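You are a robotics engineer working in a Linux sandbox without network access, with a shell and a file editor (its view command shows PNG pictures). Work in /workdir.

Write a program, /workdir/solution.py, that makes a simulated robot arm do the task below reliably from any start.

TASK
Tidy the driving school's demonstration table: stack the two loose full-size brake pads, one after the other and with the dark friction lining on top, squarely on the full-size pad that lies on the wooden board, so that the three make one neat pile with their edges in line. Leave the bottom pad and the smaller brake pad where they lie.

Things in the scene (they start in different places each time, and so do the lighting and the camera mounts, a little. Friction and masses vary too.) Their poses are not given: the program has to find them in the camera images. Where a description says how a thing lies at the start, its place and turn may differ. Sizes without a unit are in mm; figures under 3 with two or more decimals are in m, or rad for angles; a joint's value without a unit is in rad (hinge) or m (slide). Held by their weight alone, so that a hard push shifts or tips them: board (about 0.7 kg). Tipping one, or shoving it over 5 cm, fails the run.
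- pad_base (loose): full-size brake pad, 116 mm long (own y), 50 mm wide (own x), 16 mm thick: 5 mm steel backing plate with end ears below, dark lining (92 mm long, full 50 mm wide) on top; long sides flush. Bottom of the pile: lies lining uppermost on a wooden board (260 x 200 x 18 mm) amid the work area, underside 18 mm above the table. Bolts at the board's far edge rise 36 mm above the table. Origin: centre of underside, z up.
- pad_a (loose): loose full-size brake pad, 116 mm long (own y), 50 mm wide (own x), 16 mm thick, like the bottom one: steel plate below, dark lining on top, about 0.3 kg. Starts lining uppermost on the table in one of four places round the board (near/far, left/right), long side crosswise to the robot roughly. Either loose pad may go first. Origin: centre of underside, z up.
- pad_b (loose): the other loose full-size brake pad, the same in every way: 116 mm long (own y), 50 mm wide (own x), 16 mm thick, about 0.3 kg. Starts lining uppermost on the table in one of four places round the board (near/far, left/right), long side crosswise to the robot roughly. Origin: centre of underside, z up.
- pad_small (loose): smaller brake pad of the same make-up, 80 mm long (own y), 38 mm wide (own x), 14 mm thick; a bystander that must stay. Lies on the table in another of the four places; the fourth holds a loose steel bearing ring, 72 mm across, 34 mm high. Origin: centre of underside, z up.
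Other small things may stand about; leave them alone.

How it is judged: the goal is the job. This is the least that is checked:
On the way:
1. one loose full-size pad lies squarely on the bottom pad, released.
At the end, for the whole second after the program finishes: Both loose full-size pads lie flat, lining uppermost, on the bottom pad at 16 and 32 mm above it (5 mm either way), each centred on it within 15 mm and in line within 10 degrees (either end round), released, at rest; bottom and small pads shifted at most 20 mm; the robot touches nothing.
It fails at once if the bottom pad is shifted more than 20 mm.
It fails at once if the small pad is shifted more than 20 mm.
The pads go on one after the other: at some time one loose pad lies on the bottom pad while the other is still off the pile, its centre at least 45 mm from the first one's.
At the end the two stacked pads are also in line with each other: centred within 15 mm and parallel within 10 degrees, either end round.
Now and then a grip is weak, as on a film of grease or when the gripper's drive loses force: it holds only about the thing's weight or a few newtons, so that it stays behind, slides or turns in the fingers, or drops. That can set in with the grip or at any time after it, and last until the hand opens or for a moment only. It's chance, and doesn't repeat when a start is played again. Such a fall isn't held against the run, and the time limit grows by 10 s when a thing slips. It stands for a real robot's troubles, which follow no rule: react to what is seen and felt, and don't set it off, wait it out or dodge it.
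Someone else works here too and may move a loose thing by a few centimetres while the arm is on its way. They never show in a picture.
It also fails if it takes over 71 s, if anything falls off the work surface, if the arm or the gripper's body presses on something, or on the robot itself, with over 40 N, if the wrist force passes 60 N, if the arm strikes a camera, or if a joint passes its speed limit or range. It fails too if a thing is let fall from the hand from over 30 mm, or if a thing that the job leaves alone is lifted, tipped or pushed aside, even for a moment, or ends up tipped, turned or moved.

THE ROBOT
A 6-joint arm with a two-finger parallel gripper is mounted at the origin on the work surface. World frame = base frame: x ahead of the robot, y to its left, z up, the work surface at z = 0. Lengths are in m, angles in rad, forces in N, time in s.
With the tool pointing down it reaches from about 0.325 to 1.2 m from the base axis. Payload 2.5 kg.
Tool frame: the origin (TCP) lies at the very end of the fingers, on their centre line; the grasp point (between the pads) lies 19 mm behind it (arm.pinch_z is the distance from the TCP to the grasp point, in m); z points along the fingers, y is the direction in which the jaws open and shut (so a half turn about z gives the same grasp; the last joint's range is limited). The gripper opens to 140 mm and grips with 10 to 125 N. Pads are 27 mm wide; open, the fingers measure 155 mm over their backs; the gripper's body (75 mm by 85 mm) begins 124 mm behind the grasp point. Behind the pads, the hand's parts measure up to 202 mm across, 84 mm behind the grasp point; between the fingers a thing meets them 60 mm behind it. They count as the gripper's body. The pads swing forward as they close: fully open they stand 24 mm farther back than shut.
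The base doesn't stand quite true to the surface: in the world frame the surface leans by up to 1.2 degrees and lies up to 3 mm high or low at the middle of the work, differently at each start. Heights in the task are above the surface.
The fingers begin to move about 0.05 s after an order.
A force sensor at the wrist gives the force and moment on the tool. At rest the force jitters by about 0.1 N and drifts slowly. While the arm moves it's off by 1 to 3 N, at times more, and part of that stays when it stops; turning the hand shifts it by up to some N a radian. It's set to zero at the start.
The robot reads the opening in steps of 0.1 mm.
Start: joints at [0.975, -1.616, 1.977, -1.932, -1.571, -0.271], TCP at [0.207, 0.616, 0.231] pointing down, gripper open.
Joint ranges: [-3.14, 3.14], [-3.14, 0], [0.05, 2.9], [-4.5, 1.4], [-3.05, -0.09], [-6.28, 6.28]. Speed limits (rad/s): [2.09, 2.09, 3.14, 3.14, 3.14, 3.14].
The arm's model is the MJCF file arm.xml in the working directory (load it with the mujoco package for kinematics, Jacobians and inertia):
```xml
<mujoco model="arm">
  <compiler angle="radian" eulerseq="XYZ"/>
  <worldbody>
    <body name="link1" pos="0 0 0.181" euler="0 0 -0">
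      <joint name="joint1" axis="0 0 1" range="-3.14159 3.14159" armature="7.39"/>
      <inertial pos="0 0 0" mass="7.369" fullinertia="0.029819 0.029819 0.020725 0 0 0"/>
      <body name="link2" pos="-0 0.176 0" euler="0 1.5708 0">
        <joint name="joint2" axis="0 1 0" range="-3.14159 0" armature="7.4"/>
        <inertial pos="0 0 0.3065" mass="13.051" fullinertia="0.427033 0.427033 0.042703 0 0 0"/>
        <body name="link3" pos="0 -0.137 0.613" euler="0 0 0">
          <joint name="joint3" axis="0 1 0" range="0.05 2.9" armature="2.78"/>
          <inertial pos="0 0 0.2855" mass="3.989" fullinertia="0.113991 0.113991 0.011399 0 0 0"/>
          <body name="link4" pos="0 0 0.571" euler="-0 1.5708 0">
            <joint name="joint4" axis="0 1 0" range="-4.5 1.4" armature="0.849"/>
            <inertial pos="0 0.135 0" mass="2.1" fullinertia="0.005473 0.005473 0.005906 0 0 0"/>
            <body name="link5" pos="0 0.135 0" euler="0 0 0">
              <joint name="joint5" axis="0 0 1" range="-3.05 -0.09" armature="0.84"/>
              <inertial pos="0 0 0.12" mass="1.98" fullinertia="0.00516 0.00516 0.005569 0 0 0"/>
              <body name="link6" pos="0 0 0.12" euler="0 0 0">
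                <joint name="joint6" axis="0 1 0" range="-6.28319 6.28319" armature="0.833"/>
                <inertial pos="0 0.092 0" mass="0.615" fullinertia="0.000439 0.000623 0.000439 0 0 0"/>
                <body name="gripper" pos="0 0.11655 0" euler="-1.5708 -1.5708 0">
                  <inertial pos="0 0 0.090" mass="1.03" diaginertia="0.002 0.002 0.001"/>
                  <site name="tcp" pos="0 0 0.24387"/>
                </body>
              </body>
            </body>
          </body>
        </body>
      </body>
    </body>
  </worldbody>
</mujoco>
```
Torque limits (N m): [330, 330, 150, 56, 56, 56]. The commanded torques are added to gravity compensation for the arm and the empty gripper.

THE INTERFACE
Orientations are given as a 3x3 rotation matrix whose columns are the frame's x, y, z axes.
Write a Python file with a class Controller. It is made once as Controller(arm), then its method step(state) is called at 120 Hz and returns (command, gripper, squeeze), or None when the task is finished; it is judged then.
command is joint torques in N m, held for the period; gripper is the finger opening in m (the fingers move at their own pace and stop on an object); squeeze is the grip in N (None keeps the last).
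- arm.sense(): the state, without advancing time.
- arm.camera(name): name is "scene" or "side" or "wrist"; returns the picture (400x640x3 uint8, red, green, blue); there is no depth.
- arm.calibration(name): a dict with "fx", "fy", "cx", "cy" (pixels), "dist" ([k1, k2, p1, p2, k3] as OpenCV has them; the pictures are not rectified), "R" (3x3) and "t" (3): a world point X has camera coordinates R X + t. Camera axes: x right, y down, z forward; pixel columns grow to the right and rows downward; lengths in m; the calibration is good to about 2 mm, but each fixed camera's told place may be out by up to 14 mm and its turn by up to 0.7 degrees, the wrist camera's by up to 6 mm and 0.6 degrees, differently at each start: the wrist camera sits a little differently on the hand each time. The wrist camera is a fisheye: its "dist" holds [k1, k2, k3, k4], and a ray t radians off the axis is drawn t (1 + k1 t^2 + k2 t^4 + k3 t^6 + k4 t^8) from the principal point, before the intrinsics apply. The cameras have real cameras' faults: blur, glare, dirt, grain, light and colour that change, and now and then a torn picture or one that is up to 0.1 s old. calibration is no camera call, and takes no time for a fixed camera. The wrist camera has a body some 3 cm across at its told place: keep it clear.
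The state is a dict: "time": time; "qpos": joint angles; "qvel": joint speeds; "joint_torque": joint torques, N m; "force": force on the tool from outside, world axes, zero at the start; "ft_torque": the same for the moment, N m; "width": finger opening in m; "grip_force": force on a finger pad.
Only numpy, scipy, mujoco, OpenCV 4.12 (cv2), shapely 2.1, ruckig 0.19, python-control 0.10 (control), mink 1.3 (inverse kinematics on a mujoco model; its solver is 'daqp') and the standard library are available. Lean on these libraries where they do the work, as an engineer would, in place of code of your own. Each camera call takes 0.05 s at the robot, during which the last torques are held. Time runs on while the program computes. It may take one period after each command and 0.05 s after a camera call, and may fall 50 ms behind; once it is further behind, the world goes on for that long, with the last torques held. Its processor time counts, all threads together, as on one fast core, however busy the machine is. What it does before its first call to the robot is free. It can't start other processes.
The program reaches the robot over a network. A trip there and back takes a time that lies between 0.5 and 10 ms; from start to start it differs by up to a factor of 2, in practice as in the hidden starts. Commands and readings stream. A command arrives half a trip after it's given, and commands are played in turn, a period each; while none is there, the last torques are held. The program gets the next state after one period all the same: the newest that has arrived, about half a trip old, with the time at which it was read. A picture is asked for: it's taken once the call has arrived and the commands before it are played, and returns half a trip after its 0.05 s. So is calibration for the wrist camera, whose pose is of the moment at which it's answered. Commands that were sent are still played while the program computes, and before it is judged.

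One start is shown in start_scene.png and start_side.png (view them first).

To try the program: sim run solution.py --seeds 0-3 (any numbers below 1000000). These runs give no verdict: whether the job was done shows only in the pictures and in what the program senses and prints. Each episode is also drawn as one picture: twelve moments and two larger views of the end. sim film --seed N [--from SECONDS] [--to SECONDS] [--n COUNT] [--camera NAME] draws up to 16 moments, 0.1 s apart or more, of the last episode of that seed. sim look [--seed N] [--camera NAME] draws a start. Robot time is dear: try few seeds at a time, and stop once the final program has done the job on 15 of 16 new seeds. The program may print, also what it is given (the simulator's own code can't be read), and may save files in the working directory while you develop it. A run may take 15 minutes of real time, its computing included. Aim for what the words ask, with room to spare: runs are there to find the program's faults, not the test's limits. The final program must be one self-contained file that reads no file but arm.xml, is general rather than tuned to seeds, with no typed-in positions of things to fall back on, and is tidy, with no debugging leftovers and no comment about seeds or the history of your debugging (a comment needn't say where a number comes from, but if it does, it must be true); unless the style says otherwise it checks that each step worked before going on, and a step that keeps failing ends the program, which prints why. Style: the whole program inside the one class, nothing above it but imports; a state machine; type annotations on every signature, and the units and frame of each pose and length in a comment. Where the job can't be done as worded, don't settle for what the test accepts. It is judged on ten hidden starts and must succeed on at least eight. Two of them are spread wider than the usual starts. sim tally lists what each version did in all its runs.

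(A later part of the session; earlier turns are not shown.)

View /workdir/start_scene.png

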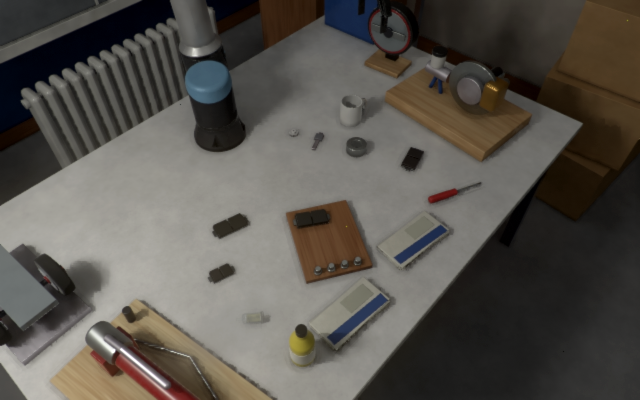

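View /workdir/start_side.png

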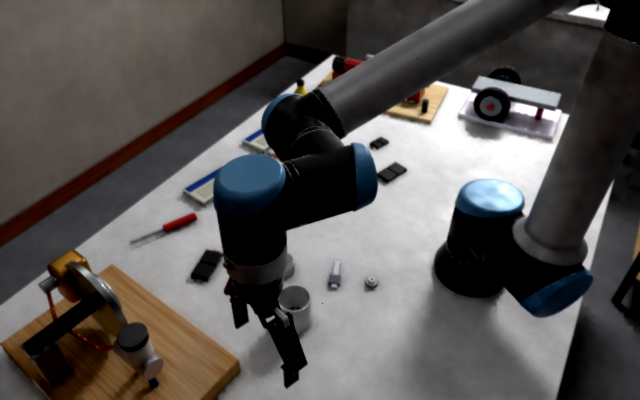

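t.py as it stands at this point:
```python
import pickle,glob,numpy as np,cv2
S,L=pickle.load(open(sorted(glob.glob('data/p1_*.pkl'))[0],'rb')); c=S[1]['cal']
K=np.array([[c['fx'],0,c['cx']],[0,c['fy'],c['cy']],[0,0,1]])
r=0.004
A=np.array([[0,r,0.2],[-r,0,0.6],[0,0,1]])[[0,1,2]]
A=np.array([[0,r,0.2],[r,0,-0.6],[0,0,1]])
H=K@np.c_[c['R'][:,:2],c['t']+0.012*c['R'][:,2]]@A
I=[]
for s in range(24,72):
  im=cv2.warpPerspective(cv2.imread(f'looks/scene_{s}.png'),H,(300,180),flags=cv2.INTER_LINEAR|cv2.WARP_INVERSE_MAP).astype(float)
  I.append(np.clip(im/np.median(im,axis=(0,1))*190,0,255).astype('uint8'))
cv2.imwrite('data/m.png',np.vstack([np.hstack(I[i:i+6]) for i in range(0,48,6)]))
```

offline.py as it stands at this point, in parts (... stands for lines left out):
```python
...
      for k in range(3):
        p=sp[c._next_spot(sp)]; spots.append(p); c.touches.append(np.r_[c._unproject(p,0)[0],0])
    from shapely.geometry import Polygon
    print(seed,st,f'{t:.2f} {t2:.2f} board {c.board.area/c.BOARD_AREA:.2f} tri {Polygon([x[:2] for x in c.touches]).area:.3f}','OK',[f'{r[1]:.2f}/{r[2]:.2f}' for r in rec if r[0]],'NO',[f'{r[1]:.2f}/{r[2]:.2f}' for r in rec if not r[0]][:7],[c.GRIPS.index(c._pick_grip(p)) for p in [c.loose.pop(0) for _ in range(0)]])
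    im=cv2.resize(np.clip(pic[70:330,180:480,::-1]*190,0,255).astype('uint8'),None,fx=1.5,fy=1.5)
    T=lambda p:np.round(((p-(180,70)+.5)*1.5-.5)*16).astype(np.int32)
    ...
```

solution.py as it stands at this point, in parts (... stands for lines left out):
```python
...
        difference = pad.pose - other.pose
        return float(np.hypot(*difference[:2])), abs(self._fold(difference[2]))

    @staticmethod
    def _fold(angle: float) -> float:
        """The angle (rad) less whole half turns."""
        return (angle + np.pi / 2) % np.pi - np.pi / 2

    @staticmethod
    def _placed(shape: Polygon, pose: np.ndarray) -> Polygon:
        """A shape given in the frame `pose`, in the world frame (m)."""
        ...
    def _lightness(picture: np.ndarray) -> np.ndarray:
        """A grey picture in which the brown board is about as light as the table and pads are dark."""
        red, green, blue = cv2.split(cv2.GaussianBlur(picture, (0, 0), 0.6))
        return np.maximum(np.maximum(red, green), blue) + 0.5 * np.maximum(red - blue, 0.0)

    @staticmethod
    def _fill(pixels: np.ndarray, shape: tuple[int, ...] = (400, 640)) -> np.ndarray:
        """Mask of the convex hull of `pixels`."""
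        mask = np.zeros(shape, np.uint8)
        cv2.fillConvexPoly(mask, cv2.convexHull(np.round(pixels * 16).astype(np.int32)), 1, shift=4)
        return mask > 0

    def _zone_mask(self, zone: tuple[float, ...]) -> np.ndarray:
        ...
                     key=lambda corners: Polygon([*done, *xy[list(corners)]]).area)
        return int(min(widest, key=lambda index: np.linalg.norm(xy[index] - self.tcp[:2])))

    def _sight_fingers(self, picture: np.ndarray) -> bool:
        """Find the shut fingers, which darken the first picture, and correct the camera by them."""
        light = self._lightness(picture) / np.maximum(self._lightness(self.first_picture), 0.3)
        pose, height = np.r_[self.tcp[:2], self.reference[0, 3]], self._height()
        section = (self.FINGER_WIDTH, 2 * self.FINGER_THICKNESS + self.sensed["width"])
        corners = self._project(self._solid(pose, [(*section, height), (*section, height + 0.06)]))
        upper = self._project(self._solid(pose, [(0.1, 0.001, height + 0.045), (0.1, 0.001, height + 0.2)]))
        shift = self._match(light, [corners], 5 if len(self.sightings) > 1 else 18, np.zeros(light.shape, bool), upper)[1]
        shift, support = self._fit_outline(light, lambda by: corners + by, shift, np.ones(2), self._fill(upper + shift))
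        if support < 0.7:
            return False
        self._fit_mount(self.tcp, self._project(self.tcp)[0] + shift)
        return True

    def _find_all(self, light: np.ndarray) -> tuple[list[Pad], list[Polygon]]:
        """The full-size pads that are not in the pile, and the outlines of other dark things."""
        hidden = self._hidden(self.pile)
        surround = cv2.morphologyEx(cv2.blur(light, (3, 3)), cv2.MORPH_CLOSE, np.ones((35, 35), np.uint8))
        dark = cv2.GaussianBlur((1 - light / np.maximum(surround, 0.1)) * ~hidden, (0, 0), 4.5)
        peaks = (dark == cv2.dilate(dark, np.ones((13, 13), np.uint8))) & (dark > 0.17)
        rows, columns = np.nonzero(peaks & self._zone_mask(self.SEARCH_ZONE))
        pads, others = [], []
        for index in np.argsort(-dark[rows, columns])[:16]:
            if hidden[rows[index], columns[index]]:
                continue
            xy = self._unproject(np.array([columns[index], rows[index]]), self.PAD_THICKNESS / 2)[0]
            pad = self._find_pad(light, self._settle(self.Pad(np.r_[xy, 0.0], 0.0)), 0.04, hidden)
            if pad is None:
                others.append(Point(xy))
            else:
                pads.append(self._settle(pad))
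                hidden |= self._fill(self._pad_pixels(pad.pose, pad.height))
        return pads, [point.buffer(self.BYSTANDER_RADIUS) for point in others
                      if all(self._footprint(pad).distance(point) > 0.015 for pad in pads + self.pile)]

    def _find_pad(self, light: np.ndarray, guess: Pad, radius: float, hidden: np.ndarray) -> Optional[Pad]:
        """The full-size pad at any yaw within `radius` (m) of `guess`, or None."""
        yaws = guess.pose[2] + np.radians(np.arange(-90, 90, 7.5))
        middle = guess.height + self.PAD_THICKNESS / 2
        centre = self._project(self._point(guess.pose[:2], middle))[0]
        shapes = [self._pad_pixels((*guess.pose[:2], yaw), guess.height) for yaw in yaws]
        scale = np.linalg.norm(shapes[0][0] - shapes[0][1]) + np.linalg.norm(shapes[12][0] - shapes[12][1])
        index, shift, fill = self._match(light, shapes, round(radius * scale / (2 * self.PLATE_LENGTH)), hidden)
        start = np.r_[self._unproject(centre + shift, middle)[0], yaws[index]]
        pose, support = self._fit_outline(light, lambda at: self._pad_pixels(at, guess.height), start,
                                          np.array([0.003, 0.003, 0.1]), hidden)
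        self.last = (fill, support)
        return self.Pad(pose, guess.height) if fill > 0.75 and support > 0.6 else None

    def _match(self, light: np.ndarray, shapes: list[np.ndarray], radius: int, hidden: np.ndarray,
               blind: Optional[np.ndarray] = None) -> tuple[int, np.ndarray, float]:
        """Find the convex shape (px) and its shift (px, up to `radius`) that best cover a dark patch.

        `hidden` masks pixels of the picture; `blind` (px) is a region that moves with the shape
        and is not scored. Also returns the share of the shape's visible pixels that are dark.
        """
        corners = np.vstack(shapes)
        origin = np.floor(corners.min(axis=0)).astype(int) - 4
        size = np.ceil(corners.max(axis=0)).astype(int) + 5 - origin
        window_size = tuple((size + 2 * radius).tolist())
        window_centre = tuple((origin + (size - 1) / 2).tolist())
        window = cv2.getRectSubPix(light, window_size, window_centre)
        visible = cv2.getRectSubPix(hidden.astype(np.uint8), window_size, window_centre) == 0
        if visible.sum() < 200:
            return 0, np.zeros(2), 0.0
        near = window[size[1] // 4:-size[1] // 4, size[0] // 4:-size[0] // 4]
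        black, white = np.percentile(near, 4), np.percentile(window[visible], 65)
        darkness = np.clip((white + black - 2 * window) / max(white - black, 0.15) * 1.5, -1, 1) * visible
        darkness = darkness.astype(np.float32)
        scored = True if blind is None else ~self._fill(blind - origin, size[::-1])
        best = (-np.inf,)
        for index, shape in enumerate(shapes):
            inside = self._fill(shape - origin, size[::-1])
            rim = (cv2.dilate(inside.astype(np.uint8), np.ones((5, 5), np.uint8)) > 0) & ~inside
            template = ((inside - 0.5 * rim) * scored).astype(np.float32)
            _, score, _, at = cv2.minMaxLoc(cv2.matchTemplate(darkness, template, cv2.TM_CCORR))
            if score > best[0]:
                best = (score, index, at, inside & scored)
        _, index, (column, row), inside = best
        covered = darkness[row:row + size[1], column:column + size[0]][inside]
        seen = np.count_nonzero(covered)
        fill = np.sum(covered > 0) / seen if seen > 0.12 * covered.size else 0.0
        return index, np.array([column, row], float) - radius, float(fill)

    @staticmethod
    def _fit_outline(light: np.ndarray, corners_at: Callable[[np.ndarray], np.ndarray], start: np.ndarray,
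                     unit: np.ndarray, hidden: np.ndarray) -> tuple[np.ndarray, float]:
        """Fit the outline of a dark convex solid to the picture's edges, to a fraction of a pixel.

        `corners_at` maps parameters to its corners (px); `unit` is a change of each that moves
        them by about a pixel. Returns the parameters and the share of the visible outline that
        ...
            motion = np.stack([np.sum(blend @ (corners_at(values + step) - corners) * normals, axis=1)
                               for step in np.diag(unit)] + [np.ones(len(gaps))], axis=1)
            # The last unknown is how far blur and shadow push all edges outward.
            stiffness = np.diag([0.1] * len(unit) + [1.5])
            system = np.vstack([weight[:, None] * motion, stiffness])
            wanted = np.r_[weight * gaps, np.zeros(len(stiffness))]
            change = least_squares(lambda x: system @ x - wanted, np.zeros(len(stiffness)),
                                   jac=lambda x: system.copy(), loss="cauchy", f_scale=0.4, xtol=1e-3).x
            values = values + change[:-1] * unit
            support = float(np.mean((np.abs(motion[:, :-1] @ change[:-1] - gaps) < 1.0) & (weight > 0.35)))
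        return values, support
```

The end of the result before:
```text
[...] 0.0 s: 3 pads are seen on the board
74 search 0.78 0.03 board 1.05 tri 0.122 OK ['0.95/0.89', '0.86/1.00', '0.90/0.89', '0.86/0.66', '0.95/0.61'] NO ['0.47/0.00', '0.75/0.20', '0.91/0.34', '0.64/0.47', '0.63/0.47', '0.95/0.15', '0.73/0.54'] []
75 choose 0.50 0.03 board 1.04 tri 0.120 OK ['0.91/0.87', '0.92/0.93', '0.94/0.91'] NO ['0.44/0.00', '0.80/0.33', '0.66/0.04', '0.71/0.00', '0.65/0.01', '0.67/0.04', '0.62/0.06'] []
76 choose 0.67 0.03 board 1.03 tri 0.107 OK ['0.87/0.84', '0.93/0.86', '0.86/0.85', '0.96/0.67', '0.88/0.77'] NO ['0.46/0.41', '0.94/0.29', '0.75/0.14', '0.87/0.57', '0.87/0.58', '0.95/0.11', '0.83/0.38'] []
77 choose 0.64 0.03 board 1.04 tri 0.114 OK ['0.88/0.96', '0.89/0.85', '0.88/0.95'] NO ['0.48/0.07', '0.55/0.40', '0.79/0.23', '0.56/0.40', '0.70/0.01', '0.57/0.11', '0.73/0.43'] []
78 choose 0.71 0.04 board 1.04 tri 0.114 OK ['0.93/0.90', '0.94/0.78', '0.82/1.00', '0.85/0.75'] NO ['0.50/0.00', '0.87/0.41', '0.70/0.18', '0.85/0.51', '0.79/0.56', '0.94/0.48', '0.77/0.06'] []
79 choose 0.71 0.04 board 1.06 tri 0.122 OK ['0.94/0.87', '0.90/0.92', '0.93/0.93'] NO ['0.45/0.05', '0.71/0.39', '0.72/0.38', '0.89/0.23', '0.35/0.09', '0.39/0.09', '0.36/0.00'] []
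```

View /workdir/data/o0.png

```bash
cd /workdir; cat > t.py <<'E'
from offline import *
T=[]
for s in (3,9,14,16,36,49,51,63,67):
    c,p=make(s); l=c._lightness(p)[120:300,200:440]
    T.append(cv2.resize(np.clip(l*190,0,255).astype('uint8'),None,fx=2.5,fy=2.5,interpolation=cv2.INTER_CUBIC))
cv2.imwrite('data/m.png',np.vstack([np.hstack(T[i:i+3]) for i in (0,3,6)]))
E
python t.py
```

View /workdir/data/m.png

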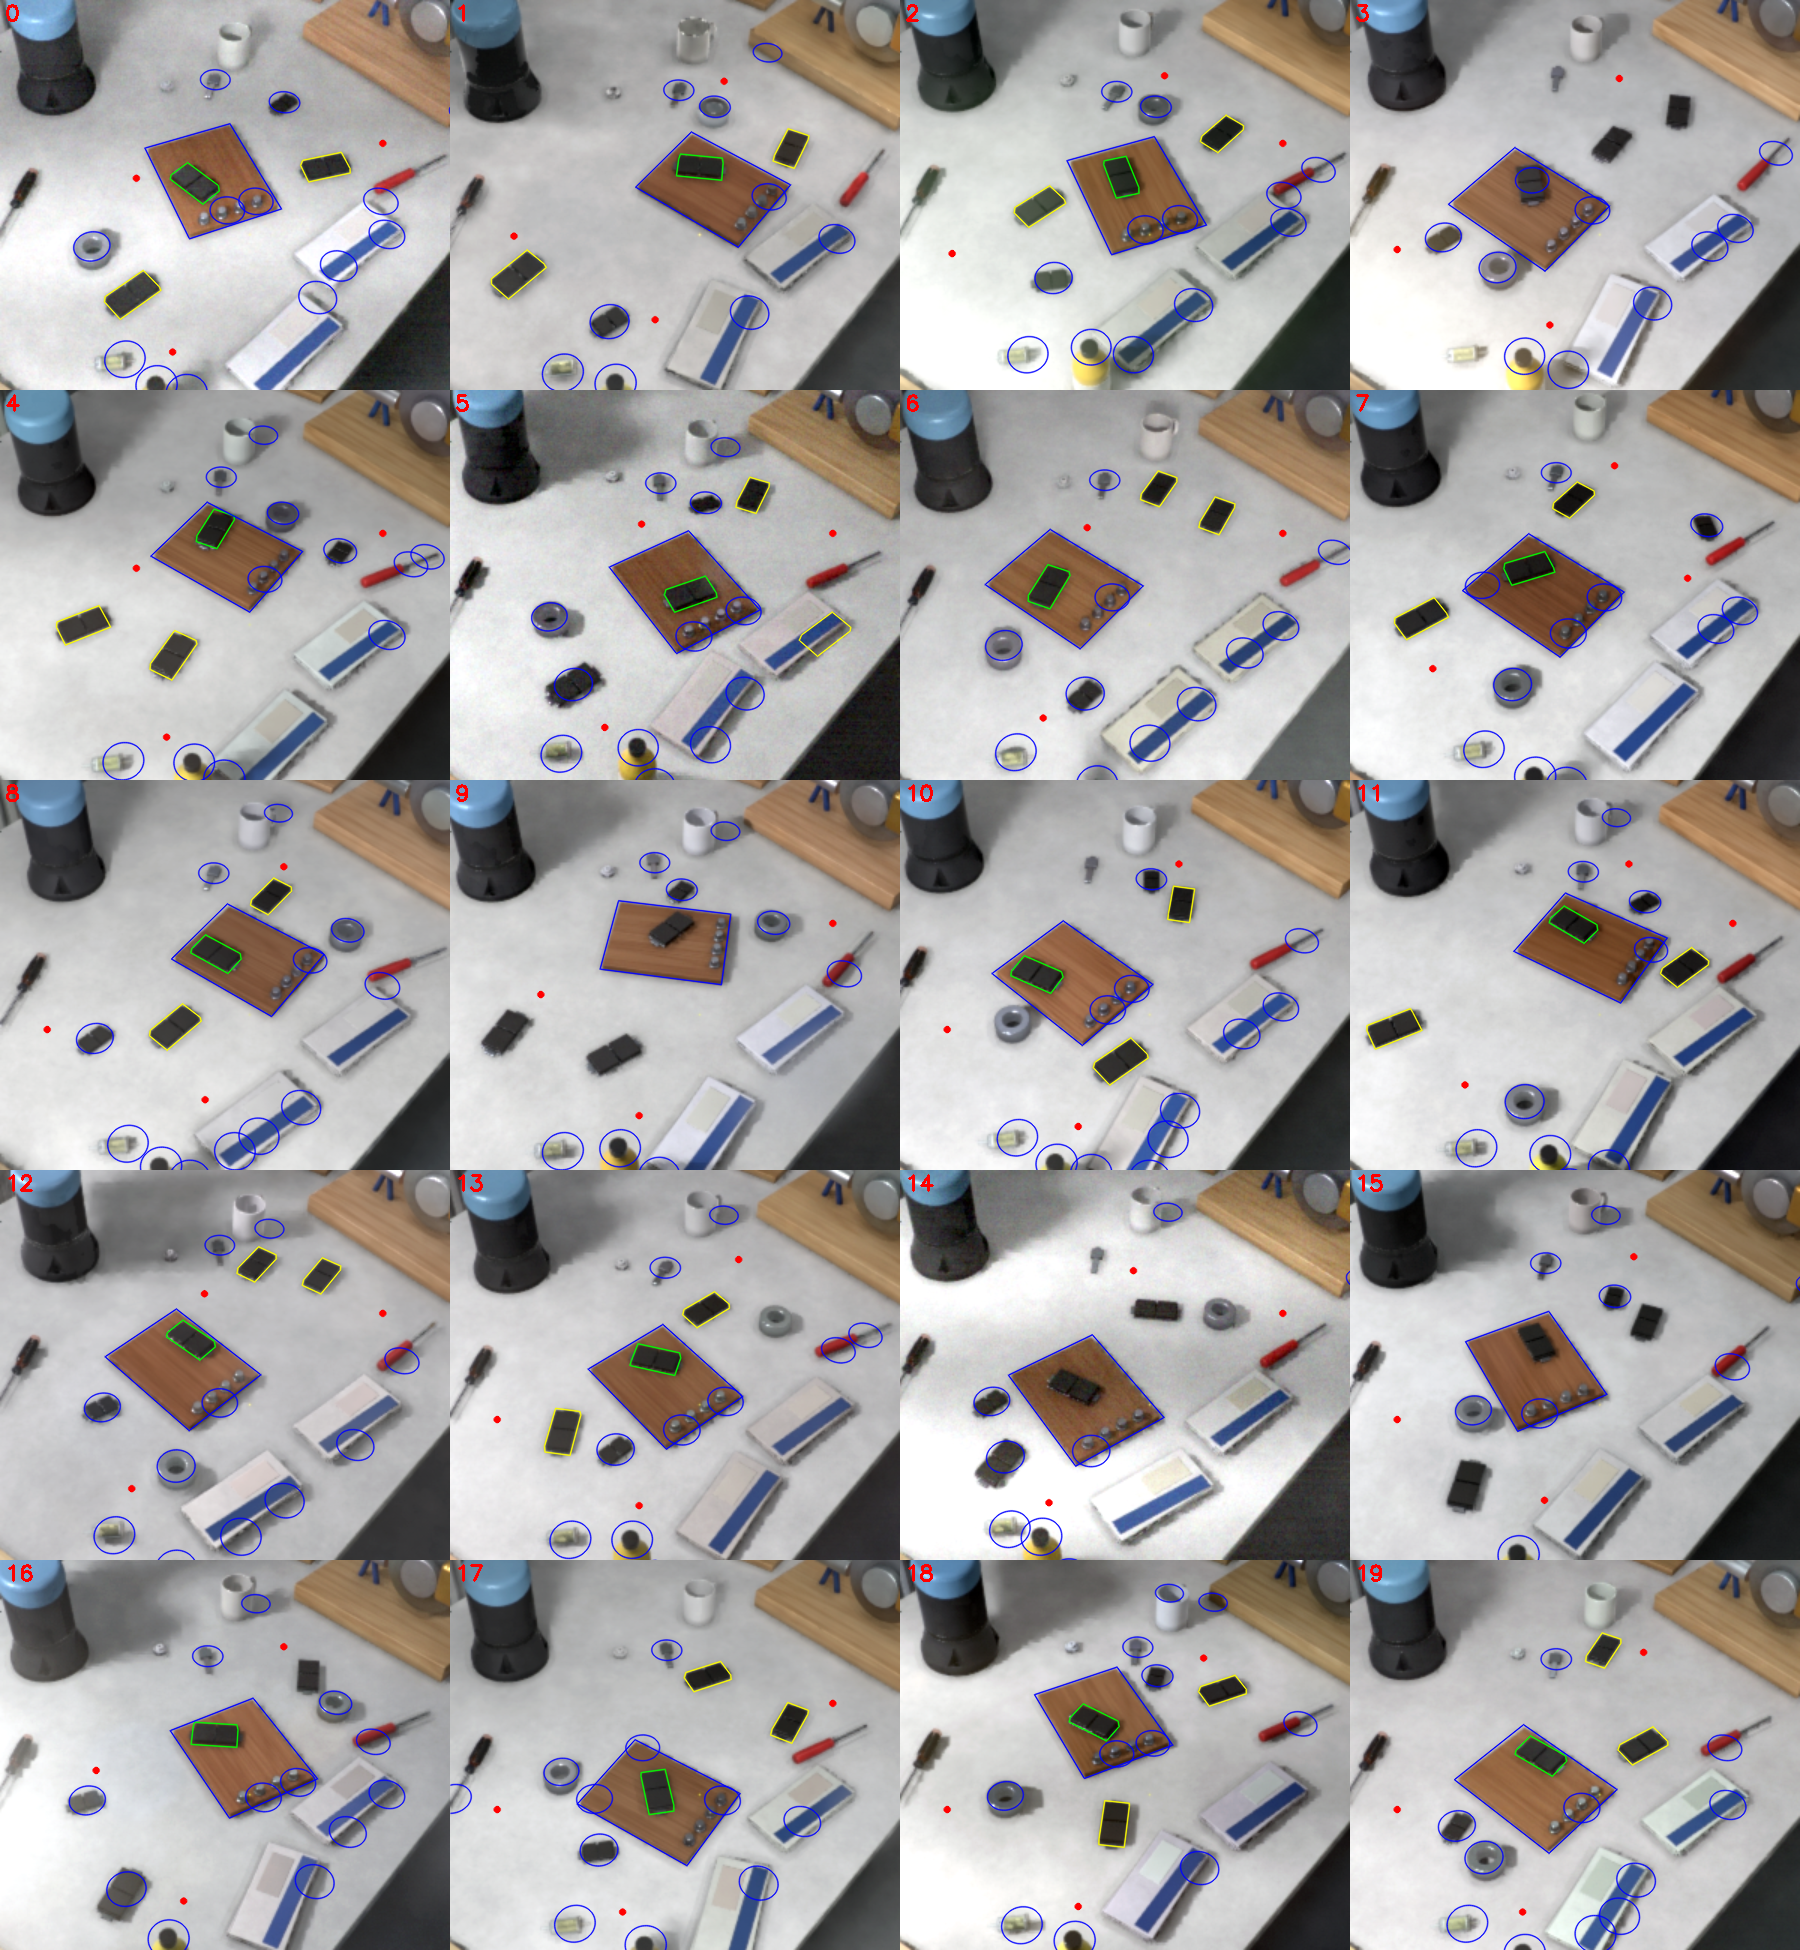

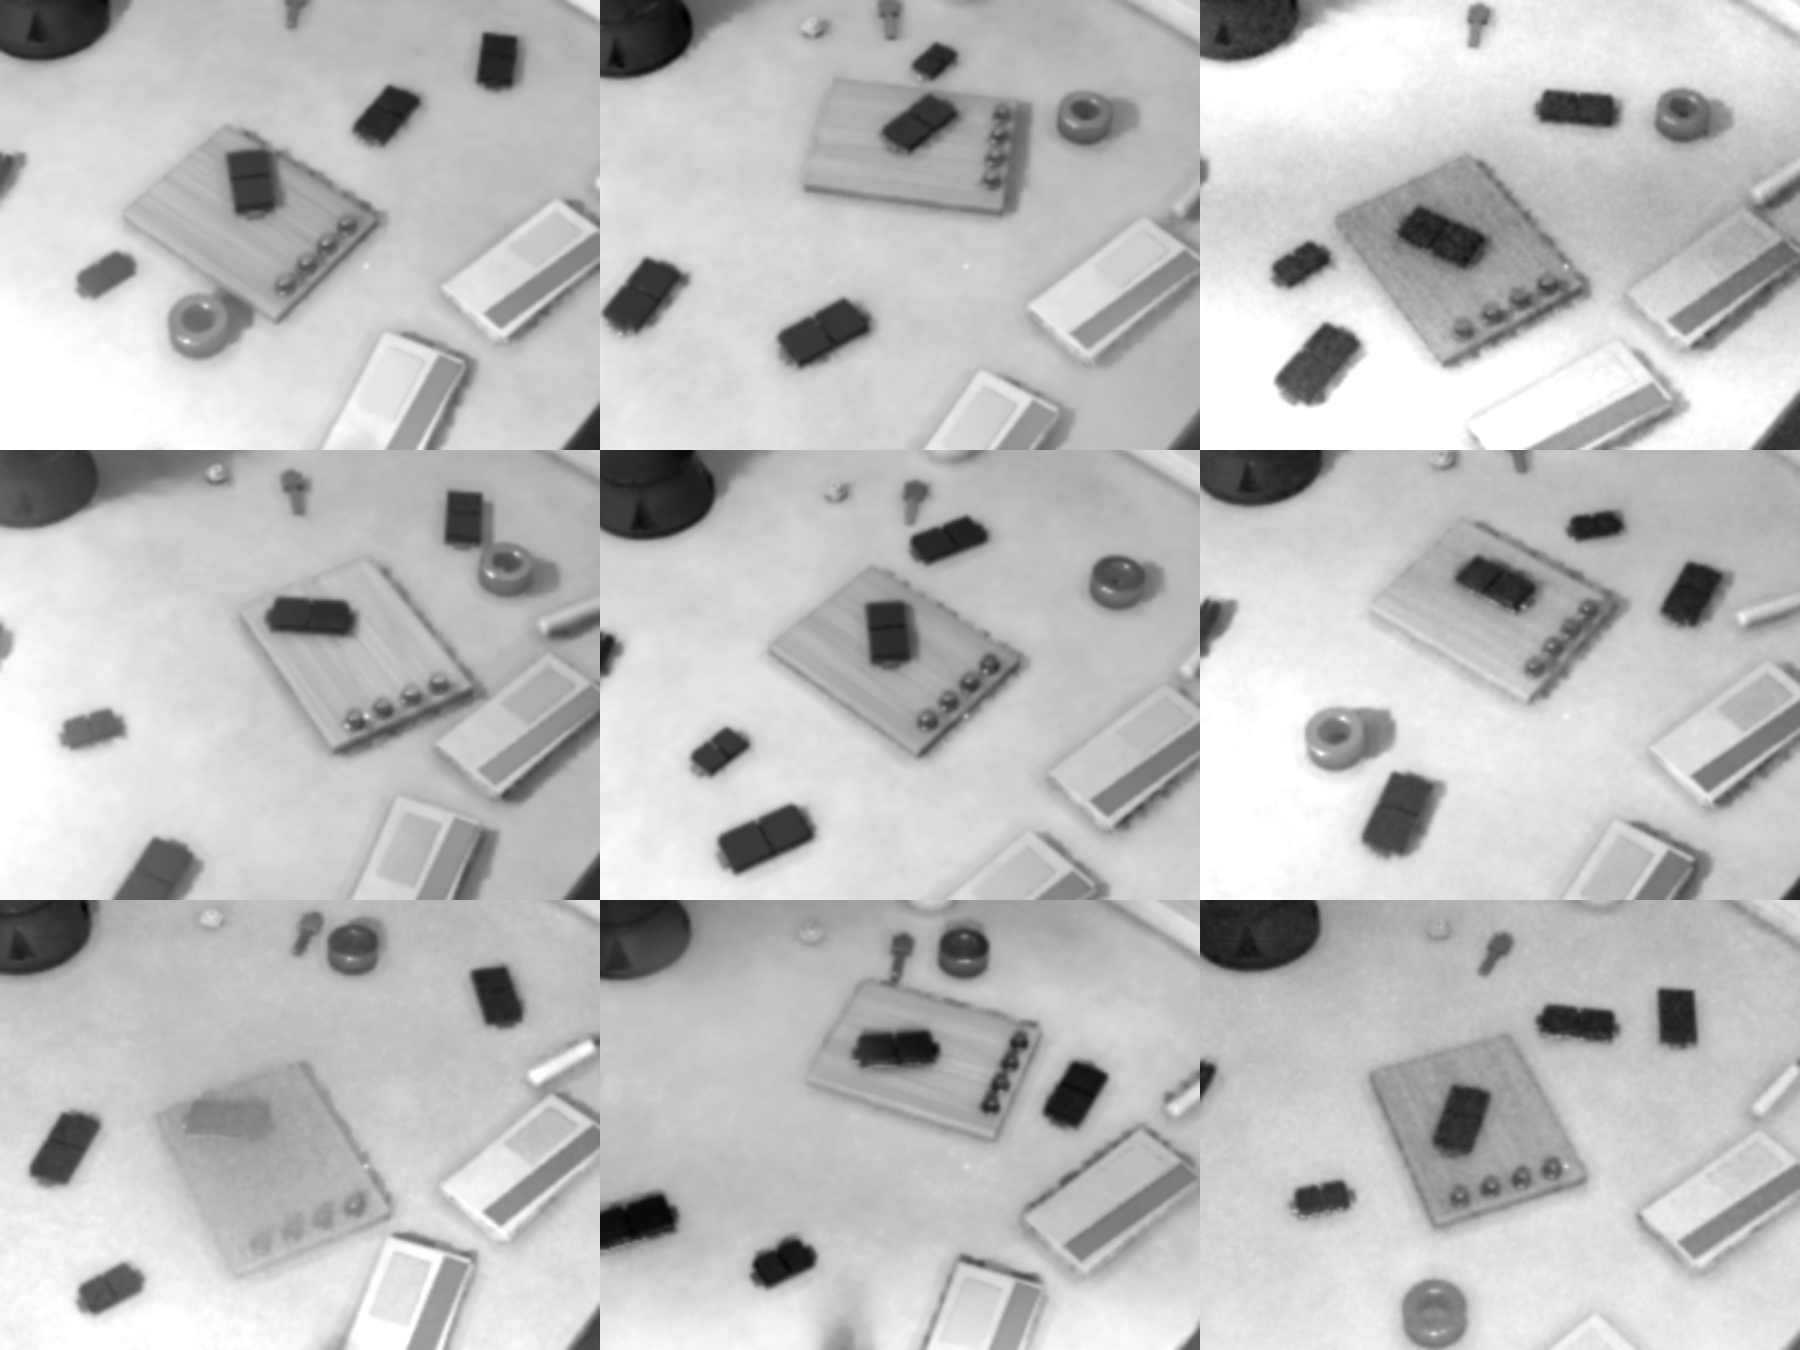

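```bash
cd /workdir; python - <<'E'
s=open('solution.py').read()
a=s.index('    def _sight_fingers'); b=s.index('    @staticmethod\n    def _fit_outline')
new='''    def _sight_fingers(self, picture: np.ndarray) -> bool:
        """Find the shut fingers, which darken the first picture, and correct the camera by them."""
        light = self._lightness(picture) / np.maximum(self._lightness(self.first_picture), 0.3)
        pose, height = np.r_[self.tcp[:2], self.reference[0, 3]], self._height()
        section = (self.FINGER_WIDTH, 2 * self.FINGER_THICKNESS + self.sensed["width"])
        corners = self._project(self._solid(pose, [(*section, height), (*section, height + 0.06)]))
        linkage = self._project(self._solid(pose, [(0.1, 0.0, height + 0.05), (0.1, 0.0, height + 0.2)]))
        darkness = np.clip((0.68 - light) / 0.15, -1.0, 1.0)
        _, shift = self._match(darkness, [corners], 18, linkage)
        shift, support = self._fit_outline(light, lambda by: corners + by, shift, np.ones(2),
                                           self._fill(linkage + shift))
        if support < 0.7:
            return False
        self._fit_mount(self.tcp, self._project(self.tcp)[0] + shift)
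        return True

    def _find_all(self, light: np.ndarray) -> tuple[list[Pad], list[Polygon]]:
        """The full-size pads that are not in the pile, and the outlines of other dark things."""
        hidden = self._hidden(self.pile)
        surround = cv2.morphologyEx(cv2.blur(light, (3, 3)), cv2.MORPH_CLOSE, np.ones((35, 35), np.uint8))
        dark = cv2.GaussianBlur((1 - light / np.maximum(surround, 0.1)) * ~hidden, (0, 0), 4.5)
        peaks = (dark == cv2.dilate(dark, np.ones((13, 13), np.uint8))) & (dark > 0.15)
        rows, columns = np.nonzero(peaks & self._zone_mask(self.SEARCH_ZONE))
        pads, others = [], []
        for index in np.argsort(-dark[rows, columns])[:14]:
            if hidden[rows[index], columns[index]]:
                continue
            xy = self._unproject(np.array([columns[index], rows[index]]), self.PAD_THICKNESS / 2)[0]
            pad = self._find_pad(light, self._settle(self.Pad(np.r_[xy, 0.0], 0.0)), 0.03, hidden)
            if pad is not None:
                pads.append(self._settle(pad))
                hidden |= self._fill(self._pad_pixels(pad.pose, pad.height))
            elif dark[rows[index], columns[index]] > 0.3:
                others.append(Point(xy))
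        return pads, [point.buffer(self.BYSTANDER_RADIUS) for point in others
                      if all(self._footprint(pad).distance(point) > 0.015 for pad in pads + self.pile)]

    def _find_pad(self, light: np.ndarray, guess: Pad, radius: float, hidden: np.ndarray) -> Optional[Pad]:
        """The full-size pad at any yaw within `radius` (m) of `guess`, or None."""
        middle = guess.height + self.PAD_THICKNESS / 2
        centre = self._project(self._point(guess.pose[:2], middle))[0]
        reach = self._project(self._solid(guess.pose, [(2 * radius, 2 * radius, middle)]))
        around = self._project(self._solid(guess.pose, [(0.16, 0.16, middle)]))
        black = np.percentile(light[self._fill(reach)], 8)
        white = np.percentile(light[self._fill(around)], 70)
        shade = (light - black) / max(white - black, 0.1)  # 0 on a pad, 1 beside it

        yaws = guess.pose[2] + np.radians(np.arange(-90, 90, 7.5))
        shapes = [self._pad_pixels((*guess.pose[:2], yaw), guess.height) for yaw in yaws]
        darkness = np.clip((0.35 - shade) / 0.2, -1.0, 1.0) * ~hidden
        index, shift = self._match(darkness, shapes, round(np.ptp(reach, axis=0).mean() / 2.4))
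        start = np.r_[self._unproject(centre + shift, middle)[0], yaws[index]]
        pose, support = self._fit_outline(np.minimum(shade, 0.55), lambda at: self._pad_pixels(at, guess.height),
                                          start, np.array([0.003, 0.003, 0.1]), hidden)

        shape = self._fill(self._pad_pixels(pose, guess.height)).astype(np.uint8)
        shown = cv2.dilate(hidden.astype(np.uint8), np.ones((3, 3), np.uint8)) == 0
        inside = shade[(cv2.erode(shape, np.ones((3, 3), np.uint8)) > 0) & ~hidden]
        rim = shade[(cv2.dilate(shape, np.ones((7, 7), np.uint8)) > cv2.dilate(shape, np.ones((3, 3), np.uint8))) & shown]
        self.last=(0,0,0)
        if min(len(inside), len(rim)) < 25:
            return None
        contrast = np.percentile(rim, 25) - np.percentile(inside, 85)
        self.last = (contrast, support, white-black)
        return self.Pad(pose, guess.height) if contrast > 0.25 and support > 0.6 else None

    def _match(self, darkness: np.ndarray, shapes: list[np.ndarray], radius: int,
               blind: Optional[np.ndarray] = None) -> tuple[int, np.ndarray]:
        """Which convex shape (px), at which shift (px, up to `radius`), best covers a dark patch.

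        `darkness` runs from -1 to 1; `blind` (px) is a region that moves with the shape and is not scored.
        """
        corners = np.vstack(shapes)
        origin = np.floor(corners.min(axis=0)).astype(int) - 4
        size = np.ceil(corners.max(axis=0)).astype(int) + 5 - origin
        window = cv2.getRectSubPix(darkness.astype(np.float32), (size + 2 * radius).tolist(),
                                   (origin + (size - 1) / 2).tolist())
        scored = True if blind is None else ~self._fill(blind - origin, size[::-1])
        matches = []
        for shape in shapes:
            inside = self._fill(shape - origin, size[::-1])
            rim = (cv2.dilate(inside.astype(np.uint8), np.ones((5, 5), np.uint8)) > 0) & ~inside
            template = ((inside - 0.5 * rim) * scored).astype(np.float32)
            _, score, _, at = cv2.minMaxLoc(cv2.matchTemplate(window, template, cv2.TM_CCORR))
            matches.append((score, at))
        best = int(np.argmax([score for score, _ in matches]))
        return best, np.array(matches[best][1], float) - radius

'''
s=s[:a]+new+s[b:]
s=s.replace("0.5 * np.maximum(red - blue, 0.0)","0.6 * np.abs(red - blue)")
s=s.replace('''        cv2.fillConvexPoly(mask, cv2.convexHull(np.round(pixels * 16).astype(np.int32)), 1, shift=4)
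        return mask > 0''','''        cv2.fillConvexPoly(mask, cv2.convexHull(np.round(pixels * 16).astype(np.int32)), 1, shift=4)
        return mask > 0''')
s=s.replace("stiffness = np.diag([0.1] * len(unit) + [1.5])","stiffness = np.diag([0.1] * len(unit) + [0.7])")
s=s.replace("np.abs(motion[:, :-1] @ change[:-1] - gaps) < 1.0","np.abs(motion[:, :-1] @ change[:-1] + np.clip(change[-1], -0.7, 0.3) - gaps) < 0.9")
open('solution.py','w').write(s)
s=open('offline.py').read()
s=s.replace("{r[1]:.2f}/{r[2]:.2f}","{r[1]:.2f}/{r[2]:.2f}/{r[3]:.2f}").replace("for r in rec if not r[0]][:7]","for r in sorted(rec,key=lambda r:-r[1]*r[2]) if not r[0]][:3]").replace("f'{t:.2f} {t2:.2f} board {c.board.area/c.BOARD_AREA:.2f} tri {Polygon([x[:2] for x in c.touches]).area:.3f}'","f'{t:.2f}'").replace(",[c.GRIPS.index(c._pick_grip(p)) for p in [c.loose.pop(0) for _ in range(0)]]","")
open('offline.py','w').write(s)
E
python offline.py | tr -d "',"
```

```text
0 choose 0.90 OK [0.77/0.87/0.88 0.79/0.90/0.80 0.73/0.96/0.76] NO [0.21/0.54/0.74 0.08/0.02/0.77 0.02/0.02/0.36]
1 choose 0.95 OK [0.63/0.81/0.70 0.68/1.00/0.78 0.77/0.95/0.76] NO [0.23/0.12/0.47 0.03/0.02/0.81 -0.05/0.11/0.38]
2 choose 0.85 OK [0.78/0.89/0.85 0.70/0.88/0.75 0.75/0.89/0.78] NO [0.16/0.68/0.74 0.21/0.45/0.57 0.27/0.26/0.44]
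3 choose 0.90 OK [0.75/0.92/0.80 0.77/1.00/0.83 0.51/0.68/0.69] NO [0.23/0.54/0.63 0.09/0.48/0.63 0.01/0.39/0.51]
4 choose 0.87 OK [0.66/0.83/0.69 0.76/0.88/0.81 0.75/0.79/0.86 0.37/0.69/0.32] NO [0.20/0.44/0.51 0.12/0.47/0.71 0.03/0.08/0.80]
5 choose 0.88 OK [0.67/0.70/0.99 0.76/1.00/0.85 0.66/0.90/0.68 0.47/0.73/0.82] NO [0.24/0.70/0.59 0.13/0.69/0.41 0.09/0.59/0.63]
6 choose 0.61 OK [0.79/0.96/0.77 0.75/1.00/0.81 0.76/0.98/0.82] NO [0.29/0.55/0.63 0.07/0.05/0.93 0.03/0.02/0.36]
7 choose 0.60 OK [0.84/0.90/0.88 0.83/0.84/0.98 0.72/0.87/0.67] NO [0.43/0.55/0.88 0.20/0.49/0.69 0.03/0.33/0.54]
8 choose 0.77 OK [0.73/1.00/0.79 0.75/0.96/0.65 0.82/0.88/0.84] NO [0.23/0.59/0.60 0.30/0.38/0.25 0.14/0.34/0.51]
9 choose 0.56 OK [0.76/0.88/0.91 0.74/0.90/0.87 0.70/1.00/0.73 0.41/0.77/0.36] NO [0.35/0.58/0.46 0.14/0.51/0.72 0.03/0.25/0.56]
10 choose 0.60 OK [0.74/0.92/0.84 0.78/0.89/0.89 0.78/1.00/0.84] NO [0.14/0.54/0.61 0.11/0.56/0.70 0.03/0.37/0.84]
11 choose 0.54 OK [0.82/0.99/0.82 0.73/1.00/0.73 0.79/0.85/1.02 0.30/0.61/0.36] NO [0.30/0.54/0.50 0.29/0.51/0.65 0.21/0.49/0.87]
12 choose 0.59 OK [0.67/0.89/0.73 0.72/0.97/0.71 0.70/1.00/0.72] NO [0.20/0.56/0.53 0.20/0.51/0.43 0.06/0.48/0.62]
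13 choose 0.60 OK [0.68/0.94/0.84 0.78/1.00/0.82 0.70/0.83/0.71] NO [0.24/0.62/0.55 0.29/0.48/0.35 0.33/0.41/0.58]
14 choose 0.60 OK [0.69/0.96/0.65 0.72/0.90/1.07 0.68/0.80/0.90] NO [0.22/0.76/0.48 0.15/0.49/0.54 0.35/0.16/0.55]
15 choose 0.60 OK [0.56/0.99/0.96 0.77/0.91/0.87 0.72/0.97/0.80 0.30/0.67/0.40] NO [0.18/0.61/0.64 0.17/0.60/0.62 0.16/0.55/0.61]
0.0 s: only 1 loose pads are seen
16 search 0.65 OK [0.69/0.80/0.78 0.55/0.98/0.71] NO [0.61/0.19/0.71 0.17/0.62/0.51 0.13/0.65/0.37]
17 choose 0.61 OK [0.80/0.97/0.83 0.72/0.95/0.66 0.78/0.89/0.82] NO [0.32/0.12/0.26 0.34/0.02/0.32 0.07/0.03/0.62]
18 choose 0.62 OK [0.47/1.00/0.80 0.77/0.93/0.87 0.66/0.86/0.78] NO [0.39/0.52/0.75 0.19/0.61/0.54 0.15/0.72/0.54]
19 choose 0.65 OK [0.72/0.99/0.81 0.79/0.96/0.80 0.68/0.86/0.76 0.39/0.63/0.30] NO [0.44/0.46/0.65 0.22/0.54/0.59 0.22/0.00/0.53]
20 choose 0.67 OK [0.71/1.00/0.78 0.70/0.91/0.90 0.76/0.83/0.83] NO [0.33/0.52/0.63 0.08/0.09/0.46 0.18/0.03/0.59]
21 choose 0.67 OK [0.77/0.90/0.74 0.80/0.89/0.92 0.75/0.90/0.76] NO [0.21/0.36/0.59 0.23/0.08/0.43 0.07/0.05/0.90]
22 choose 0.87 OK [0.66/0.82/0.64 0.80/0.84/0.66 0.77/0.83/0.69] NO [0.11/0.16/0.56 0.02/0.06/0.68 -0.19/0.02/0.24]
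23 choose 0.66 OK [0.81/0.93/0.83 0.79/0.98/0.88 0.76/0.95/0.88] NO [0.32/0.25/0.73 0.19/0.36/0.70 0.07/0.28/0.55]
24 choose 0.90 OK [0.72/0.92/0.83 0.82/0.90/0.94 0.64/0.80/0.75] NO [0.42/0.56/0.57 0.14/0.08/0.48 0.14/0.07/0.48]
25 choose 0.97 OK [0.76/1.00/0.79 0.69/0.84/0.78 0.46/0.85/0.89] NO [0.25/0.59/0.61 0.18/0.69/0.56 0.20/0.49/0.58]
26 choose 0.89 OK [0.74/0.84/1.01 0.74/0.73/0.77 0.80/1.00/0.86] NO [0.54/0.51/0.77 0.36/0.58/0.40 0.32/0.31/0.62]
27 choose 0.82 OK [0.82/1.00/0.81 0.76/1.00/0.74 0.73/0.81/0.85] NO [0.28/0.48/0.57 0.04/0.45/0.61 0.14/0.01/0.47]
28 choose 0.89 OK [0.74/0.85/0.80 0.80/0.86/0.91 0.72/0.92/0.85] NO [0.22/0.47/0.48 0.20/0.42/0.30 0.14/0.09/0.56]
29 choose 0.59 OK [0.78/0.95/0.74 0.79/0.93/0.71 0.70/0.93/0.59] NO [0.38/0.45/0.33 0.31/0.48/0.46 0.22/0.55/0.32]
30 choose 0.65 OK [0.55/0.95/0.80 0.61/0.93/0.87 0.72/0.87/0.87 0.44/0.66/0.54] NO [0.29/0.55/0.46 0.25/0.51/0.61 0.17/0.32/0.63]
31 choose 0.64 OK [0.70/0.90/0.84 0.61/0.71/0.74 0.82/1.00/0.76] NO [0.38/0.38/0.27 0.10/0.46/0.84 0.08/0.45/0.79]
32 choose 0.62 OK [0.77/0.92/0.79 0.73/1.00/0.77 0.65/0.85/0.72] NO [0.43/0.33/0.62 0.37/0.34/0.29 0.04/0.42/0.54]
33 choose 0.62 OK [0.80/0.93/0.87 0.81/0.94/0.90 0.82/0.85/0.90] NO [0.10/0.08/0.57 0.10/0.08/0.56 0.07/0.03/0.85]
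34 choose 0.59 OK [0.75/0.94/0.90 0.70/0.91/0.87 0.84/0.89/0.86] NO [0.38/0.55/0.72 0.19/0.55/0.28 0.23/0.02/0.36]
35 choose 0.60 OK [0.75/0.84/0.78 0.71/0.87/0.78 0.75/0.78/0.82 0.31/0.60/0.46] NO [0.40/0.44/0.37 0.21/0.57/0.37 0.23/0.48/0.75]
36 choose 0.59 OK [0.80/0.85/0.96 0.68/0.89/0.72 0.78/0.88/0.83] NO [0.41/0.46/0.56 0.31/0.57/0.40 0.18/0.14/0.63]
37 choose 0.55 OK [0.77/0.92/0.87 0.82/0.90/0.95 0.77/0.87/0.87] NO [0.00/0.60/0.30 0.02/0.00/0.90 -0.20/0.09/0.68]
38 choose 0.60 OK [0.76/0.93/0.72 0.68/0.82/0.73 0.73/0.91/0.74] NO [0.20/0.64/0.59 0.17/0.74/0.43 0.16/0.63/0.67]
39 choose 0.68 OK [0.76/0.90/0.85 0.73/0.93/0.77 0.78/0.89/0.84] NO [0.32/0.48/0.54 0.24/0.28/0.37 0.17/0.25/0.60]
40 choose 0.65 OK [0.79/0.94/0.67 0.82/0.85/0.71 0.74/0.80/0.71] NO [0.29/0.32/0.62 0.12/0.16/0.28 0.22/0.04/0.25]
41 choose 0.57 OK [0.74/0.94/0.91 0.69/0.83/0.90 0.77/0.99/0.98] NO [0.30/0.30/0.37 0.19/0.06/0.58 0.02/0.06/0.46]
42 choose 0.61 OK [0.66/0.93/0.89 0.71/0.98/0.76 0.69/0.90/0.73] NO [0.13/0.38/0.58 0.15/0.20/0.55 0.13/0.18/0.57]
43 choose 0.50 OK [0.71/0.97/0.69 0.78/0.92/0.79 0.73/0.76/0.94] NO [0.49/0.54/0.71 0.37/0.56/0.40 0.26/0.54/0.32]
44 choose 0.48 OK [0.63/0.92/0.73 0.74/1.00/0.71 0.67/0.81/0.66] NO [0.35/0.52/0.53 0.31/0.57/0.28 0.17/0.40/0.34]
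45 choose 0.53 OK [0.75/0.93/0.99 0.73/0.94/0.89 0.78/0.92/0.93] NO [0.36/0.52/0.61 0.04/0.01/0.96 -0.05/0.00/0.41]
46 choose 0.51 OK [0.81/1.00/0.89 0.78/0.90/0.87 0.69/0.82/0.82] NO [0.14/0.44/0.86 0.13/0.41/0.80 0.02/0.33/0.58]
47 choose 0.53 OK [0.79/0.99/0.99 0.81/0.94/0.92 0.77/0.90/0.92] NO [0.11/0.49/0.67 0.05/0.38/0.69 0.06/0.05/0.43]
48 choose 0.54 OK [0.52/0.92/0.80 0.70/0.95/0.82 0.69/0.84/0.91] NO [0.22/0.46/0.68 0.11/0.49/0.25 0.19/0.19/0.57]
49 choose 0.54 OK [0.72/0.97/0.82 0.69/1.00/0.76 0.66/0.68/0.87] NO [0.25/0.38/0.67 0.23/0.37/0.74 0.18/0.42/0.68]
50 choose 0.55 OK [0.67/0.99/0.76 0.80/0.88/0.83 0.66/1.00/0.98] NO [0.25/0.37/0.56 0.15/0.46/0.87 0.06/0.05/0.51]
51 choose 0.58 OK [0.76/0.95/0.81 0.78/0.88/0.84 0.34/0.69/0.28] NO [0.31/0.53/0.59 0.07/0.06/0.87 -0.02/0.02/0.38]
52 choose 0.70 OK [0.74/1.00/0.84 0.69/0.97/0.75 0.70/0.92/0.87 0.36/0.74/0.27] NO [0.39/0.47/0.31 0.30/0.53/0.59 0.08/0.55/0.72]
53 choose 0.77 OK [0.69/0.90/0.82 0.70/0.92/0.85 0.79/0.95/0.87 0.33/0.63/0.31] NO [0.31/0.51/0.72 0.33/0.18/0.56 0.16/0.12/0.36]
54 choose 0.64 OK [0.79/0.95/0.90 0.67/0.84/0.88 0.65/0.90/0.86] NO [0.31/0.56/0.73 0.13/0.52/0.88 0.01/0.06/0.96]
55 choose 0.86 OK [0.49/1.00/0.86 0.63/0.96/0.76 0.69/0.91/0.61] NO [0.22/0.45/0.52 0.13/0.60/0.32 0.11/0.24/0.50]
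56 choose 0.83 OK [0.70/0.91/0.68 0.79/0.87/0.76 0.70/0.92/0.58] NO [0.35/0.58/0.29 0.36/0.47/0.51 0.25/0.39/0.50]
57 choose 0.74 OK [0.52/0.88/0.69 0.79/0.94/0.86 0.76/0.84/0.95] NO [0.26/0.51/0.38 0.16/0.55/0.84 0.19/0.32/0.65]
58 choose 0.56 OK [0.67/0.91/0.84 0.70/1.00/0.80 0.80/0.88/0.86] NO [0.42/0.50/0.73 0.23/0.53/0.60 0.17/0.62/0.35]
59 choose 0.57 OK [0.57/0.93/0.76 0.83/0.89/0.79 0.75/0.81/0.89] NO [0.18/0.51/0.65 0.16/0.50/0.76 0.13/0.21/0.76]
60 choose 0.49 OK [0.71/0.84/1.09 0.67/0.86/0.92 0.69/0.99/0.76] NO [0.17/0.56/0.45 0.20/0.24/0.68 0.09/0.22/0.68]
61 choose 0.64 OK [0.61/0.88/0.69 0.78/0.91/0.73 0.71/0.99/0.71] NO [0.26/0.48/0.53 0.02/0.67/0.29 0.06/0.08/0.46]
62 choose 0.57 OK [0.77/1.00/0.87 0.70/0.91/0.81 0.67/0.84/0.94] NO [0.11/0.49/0.57 0.11/0.48/0.69 0.05/0.43/0.50]
63 choose 0.66 OK [0.66/0.73/0.95 0.84/0.97/0.92 0.57/0.69/0.84] NO [0.29/0.47/0.69 0.15/0.32/1.19 0.01/0.05/0.98]
64 choose 0.59 OK [0.53/0.93/0.78 0.47/0.85/0.88 0.54/0.93/0.82] NO [0.23/0.83/0.32 0.23/0.59/0.51 0.11/0.37/0.49]
65 choose 0.59 OK [0.70/0.85/0.69 0.81/0.90/0.79 0.69/0.87/0.77] NO [0.29/0.38/0.49 0.11/0.39/0.84 0.09/0.02/0.73]
66 choose 0.58 OK [0.71/0.90/0.78 0.74/0.75/0.93 0.77/1.00/0.85 0.34/0.62/0.34] NO [0.19/0.57/0.60 0.25/0.41/0.56 0.29/0.32/0.57]
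67 choose 0.66 OK [0.70/0.89/0.84 0.75/0.95/0.65 0.60/0.64/0.84 0.35/0.62/0.25] NO [0.04/0.47/0.57 0.05/0.17/0.42 0.07/0.00/0.85]
68 choose 0.49 OK [0.78/0.93/0.79 0.71/0.96/0.75 0.70/0.96/0.72] NO [0.35/0.47/0.31 0.12/0.41/0.60 0.09/0.42/0.59]
69 choose 0.59 OK [0.58/0.92/0.80 0.71/0.92/0.76 0.59/0.98/0.78 0.31/0.81/0.25] NO [0.31/0.48/0.48 0.06/0.61/0.51 0.03/0.57/0.35]
70 choose 0.53 OK [0.73/0.85/0.92 0.80/0.87/0.79 0.64/0.78/0.62] NO [0.21/0.12/0.26 0.14/0.14/0.38 0.09/0.17/0.59]
71 choose 0.66 OK [0.80/1.00/0.87 0.78/0.92/0.83 0.76/0.93/0.72 0.41/0.69/0.31] NO [0.12/0.41/0.50 0.12/0.42/0.75 0.20/0.19/0.46]
72 choose 0.56 OK [0.69/0.92/0.79 0.76/0.83/0.76 0.48/0.79/0.67] NO [0.24/0.38/0.55 0.16/0.50/0.42 0.11/0.31/0.48]
73 choose 0.54 OK [0.80/0.97/0.76 0.77/0.86/0.89 0.68/0.81/0.65] NO [0.25/0.55/0.69 0.13/0.27/0.67 0.05/0.08/0.43]
74 choose 0.55 OK [0.52/0.97/0.85 0.79/1.00/0.83 0.70/1.00/0.67] NO [0.32/0.49/0.32 0.27/0.48/0.56 0.24/0.43/0.50]
75 choose 0.53 OK [0.74/0.89/0.54 0.76/0.99/0.57 0.75/0.95/0.55] NO [0.26/0.06/0.32 0.09/0.10/0.26 0.14/0.06/0.43]
76 choose 0.58 OK [0.69/0.77/0.94 0.70/0.89/0.72 0.72/0.83/0.83] NO [0.36/0.50/0.74 0.25/0.64/0.55 0.19/0.81/0.33]
77 choose 0.52 OK [0.70/0.83/0.91 0.76/0.99/0.90 0.78/1.00/0.73] NO [0.11/0.06/0.47 0.05/0.12/0.28 0.01/0.04/0.79]
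78 choose 0.51 OK [0.76/0.90/0.93 0.74/0.75/0.81 0.76/1.00/0.83 0.44/0.64/0.34] NO [0.40/0.42/0.56 0.31/0.49/0.73 0.22/0.31/0.78]
79 choose 0.53 OK [0.80/0.93/0.75 0.78/0.93/0.79 0.82/0.90/0.81] NO [0.24/0.54/0.68 0.04/0.02/0.79 -0.05/0.14/0.51]
```

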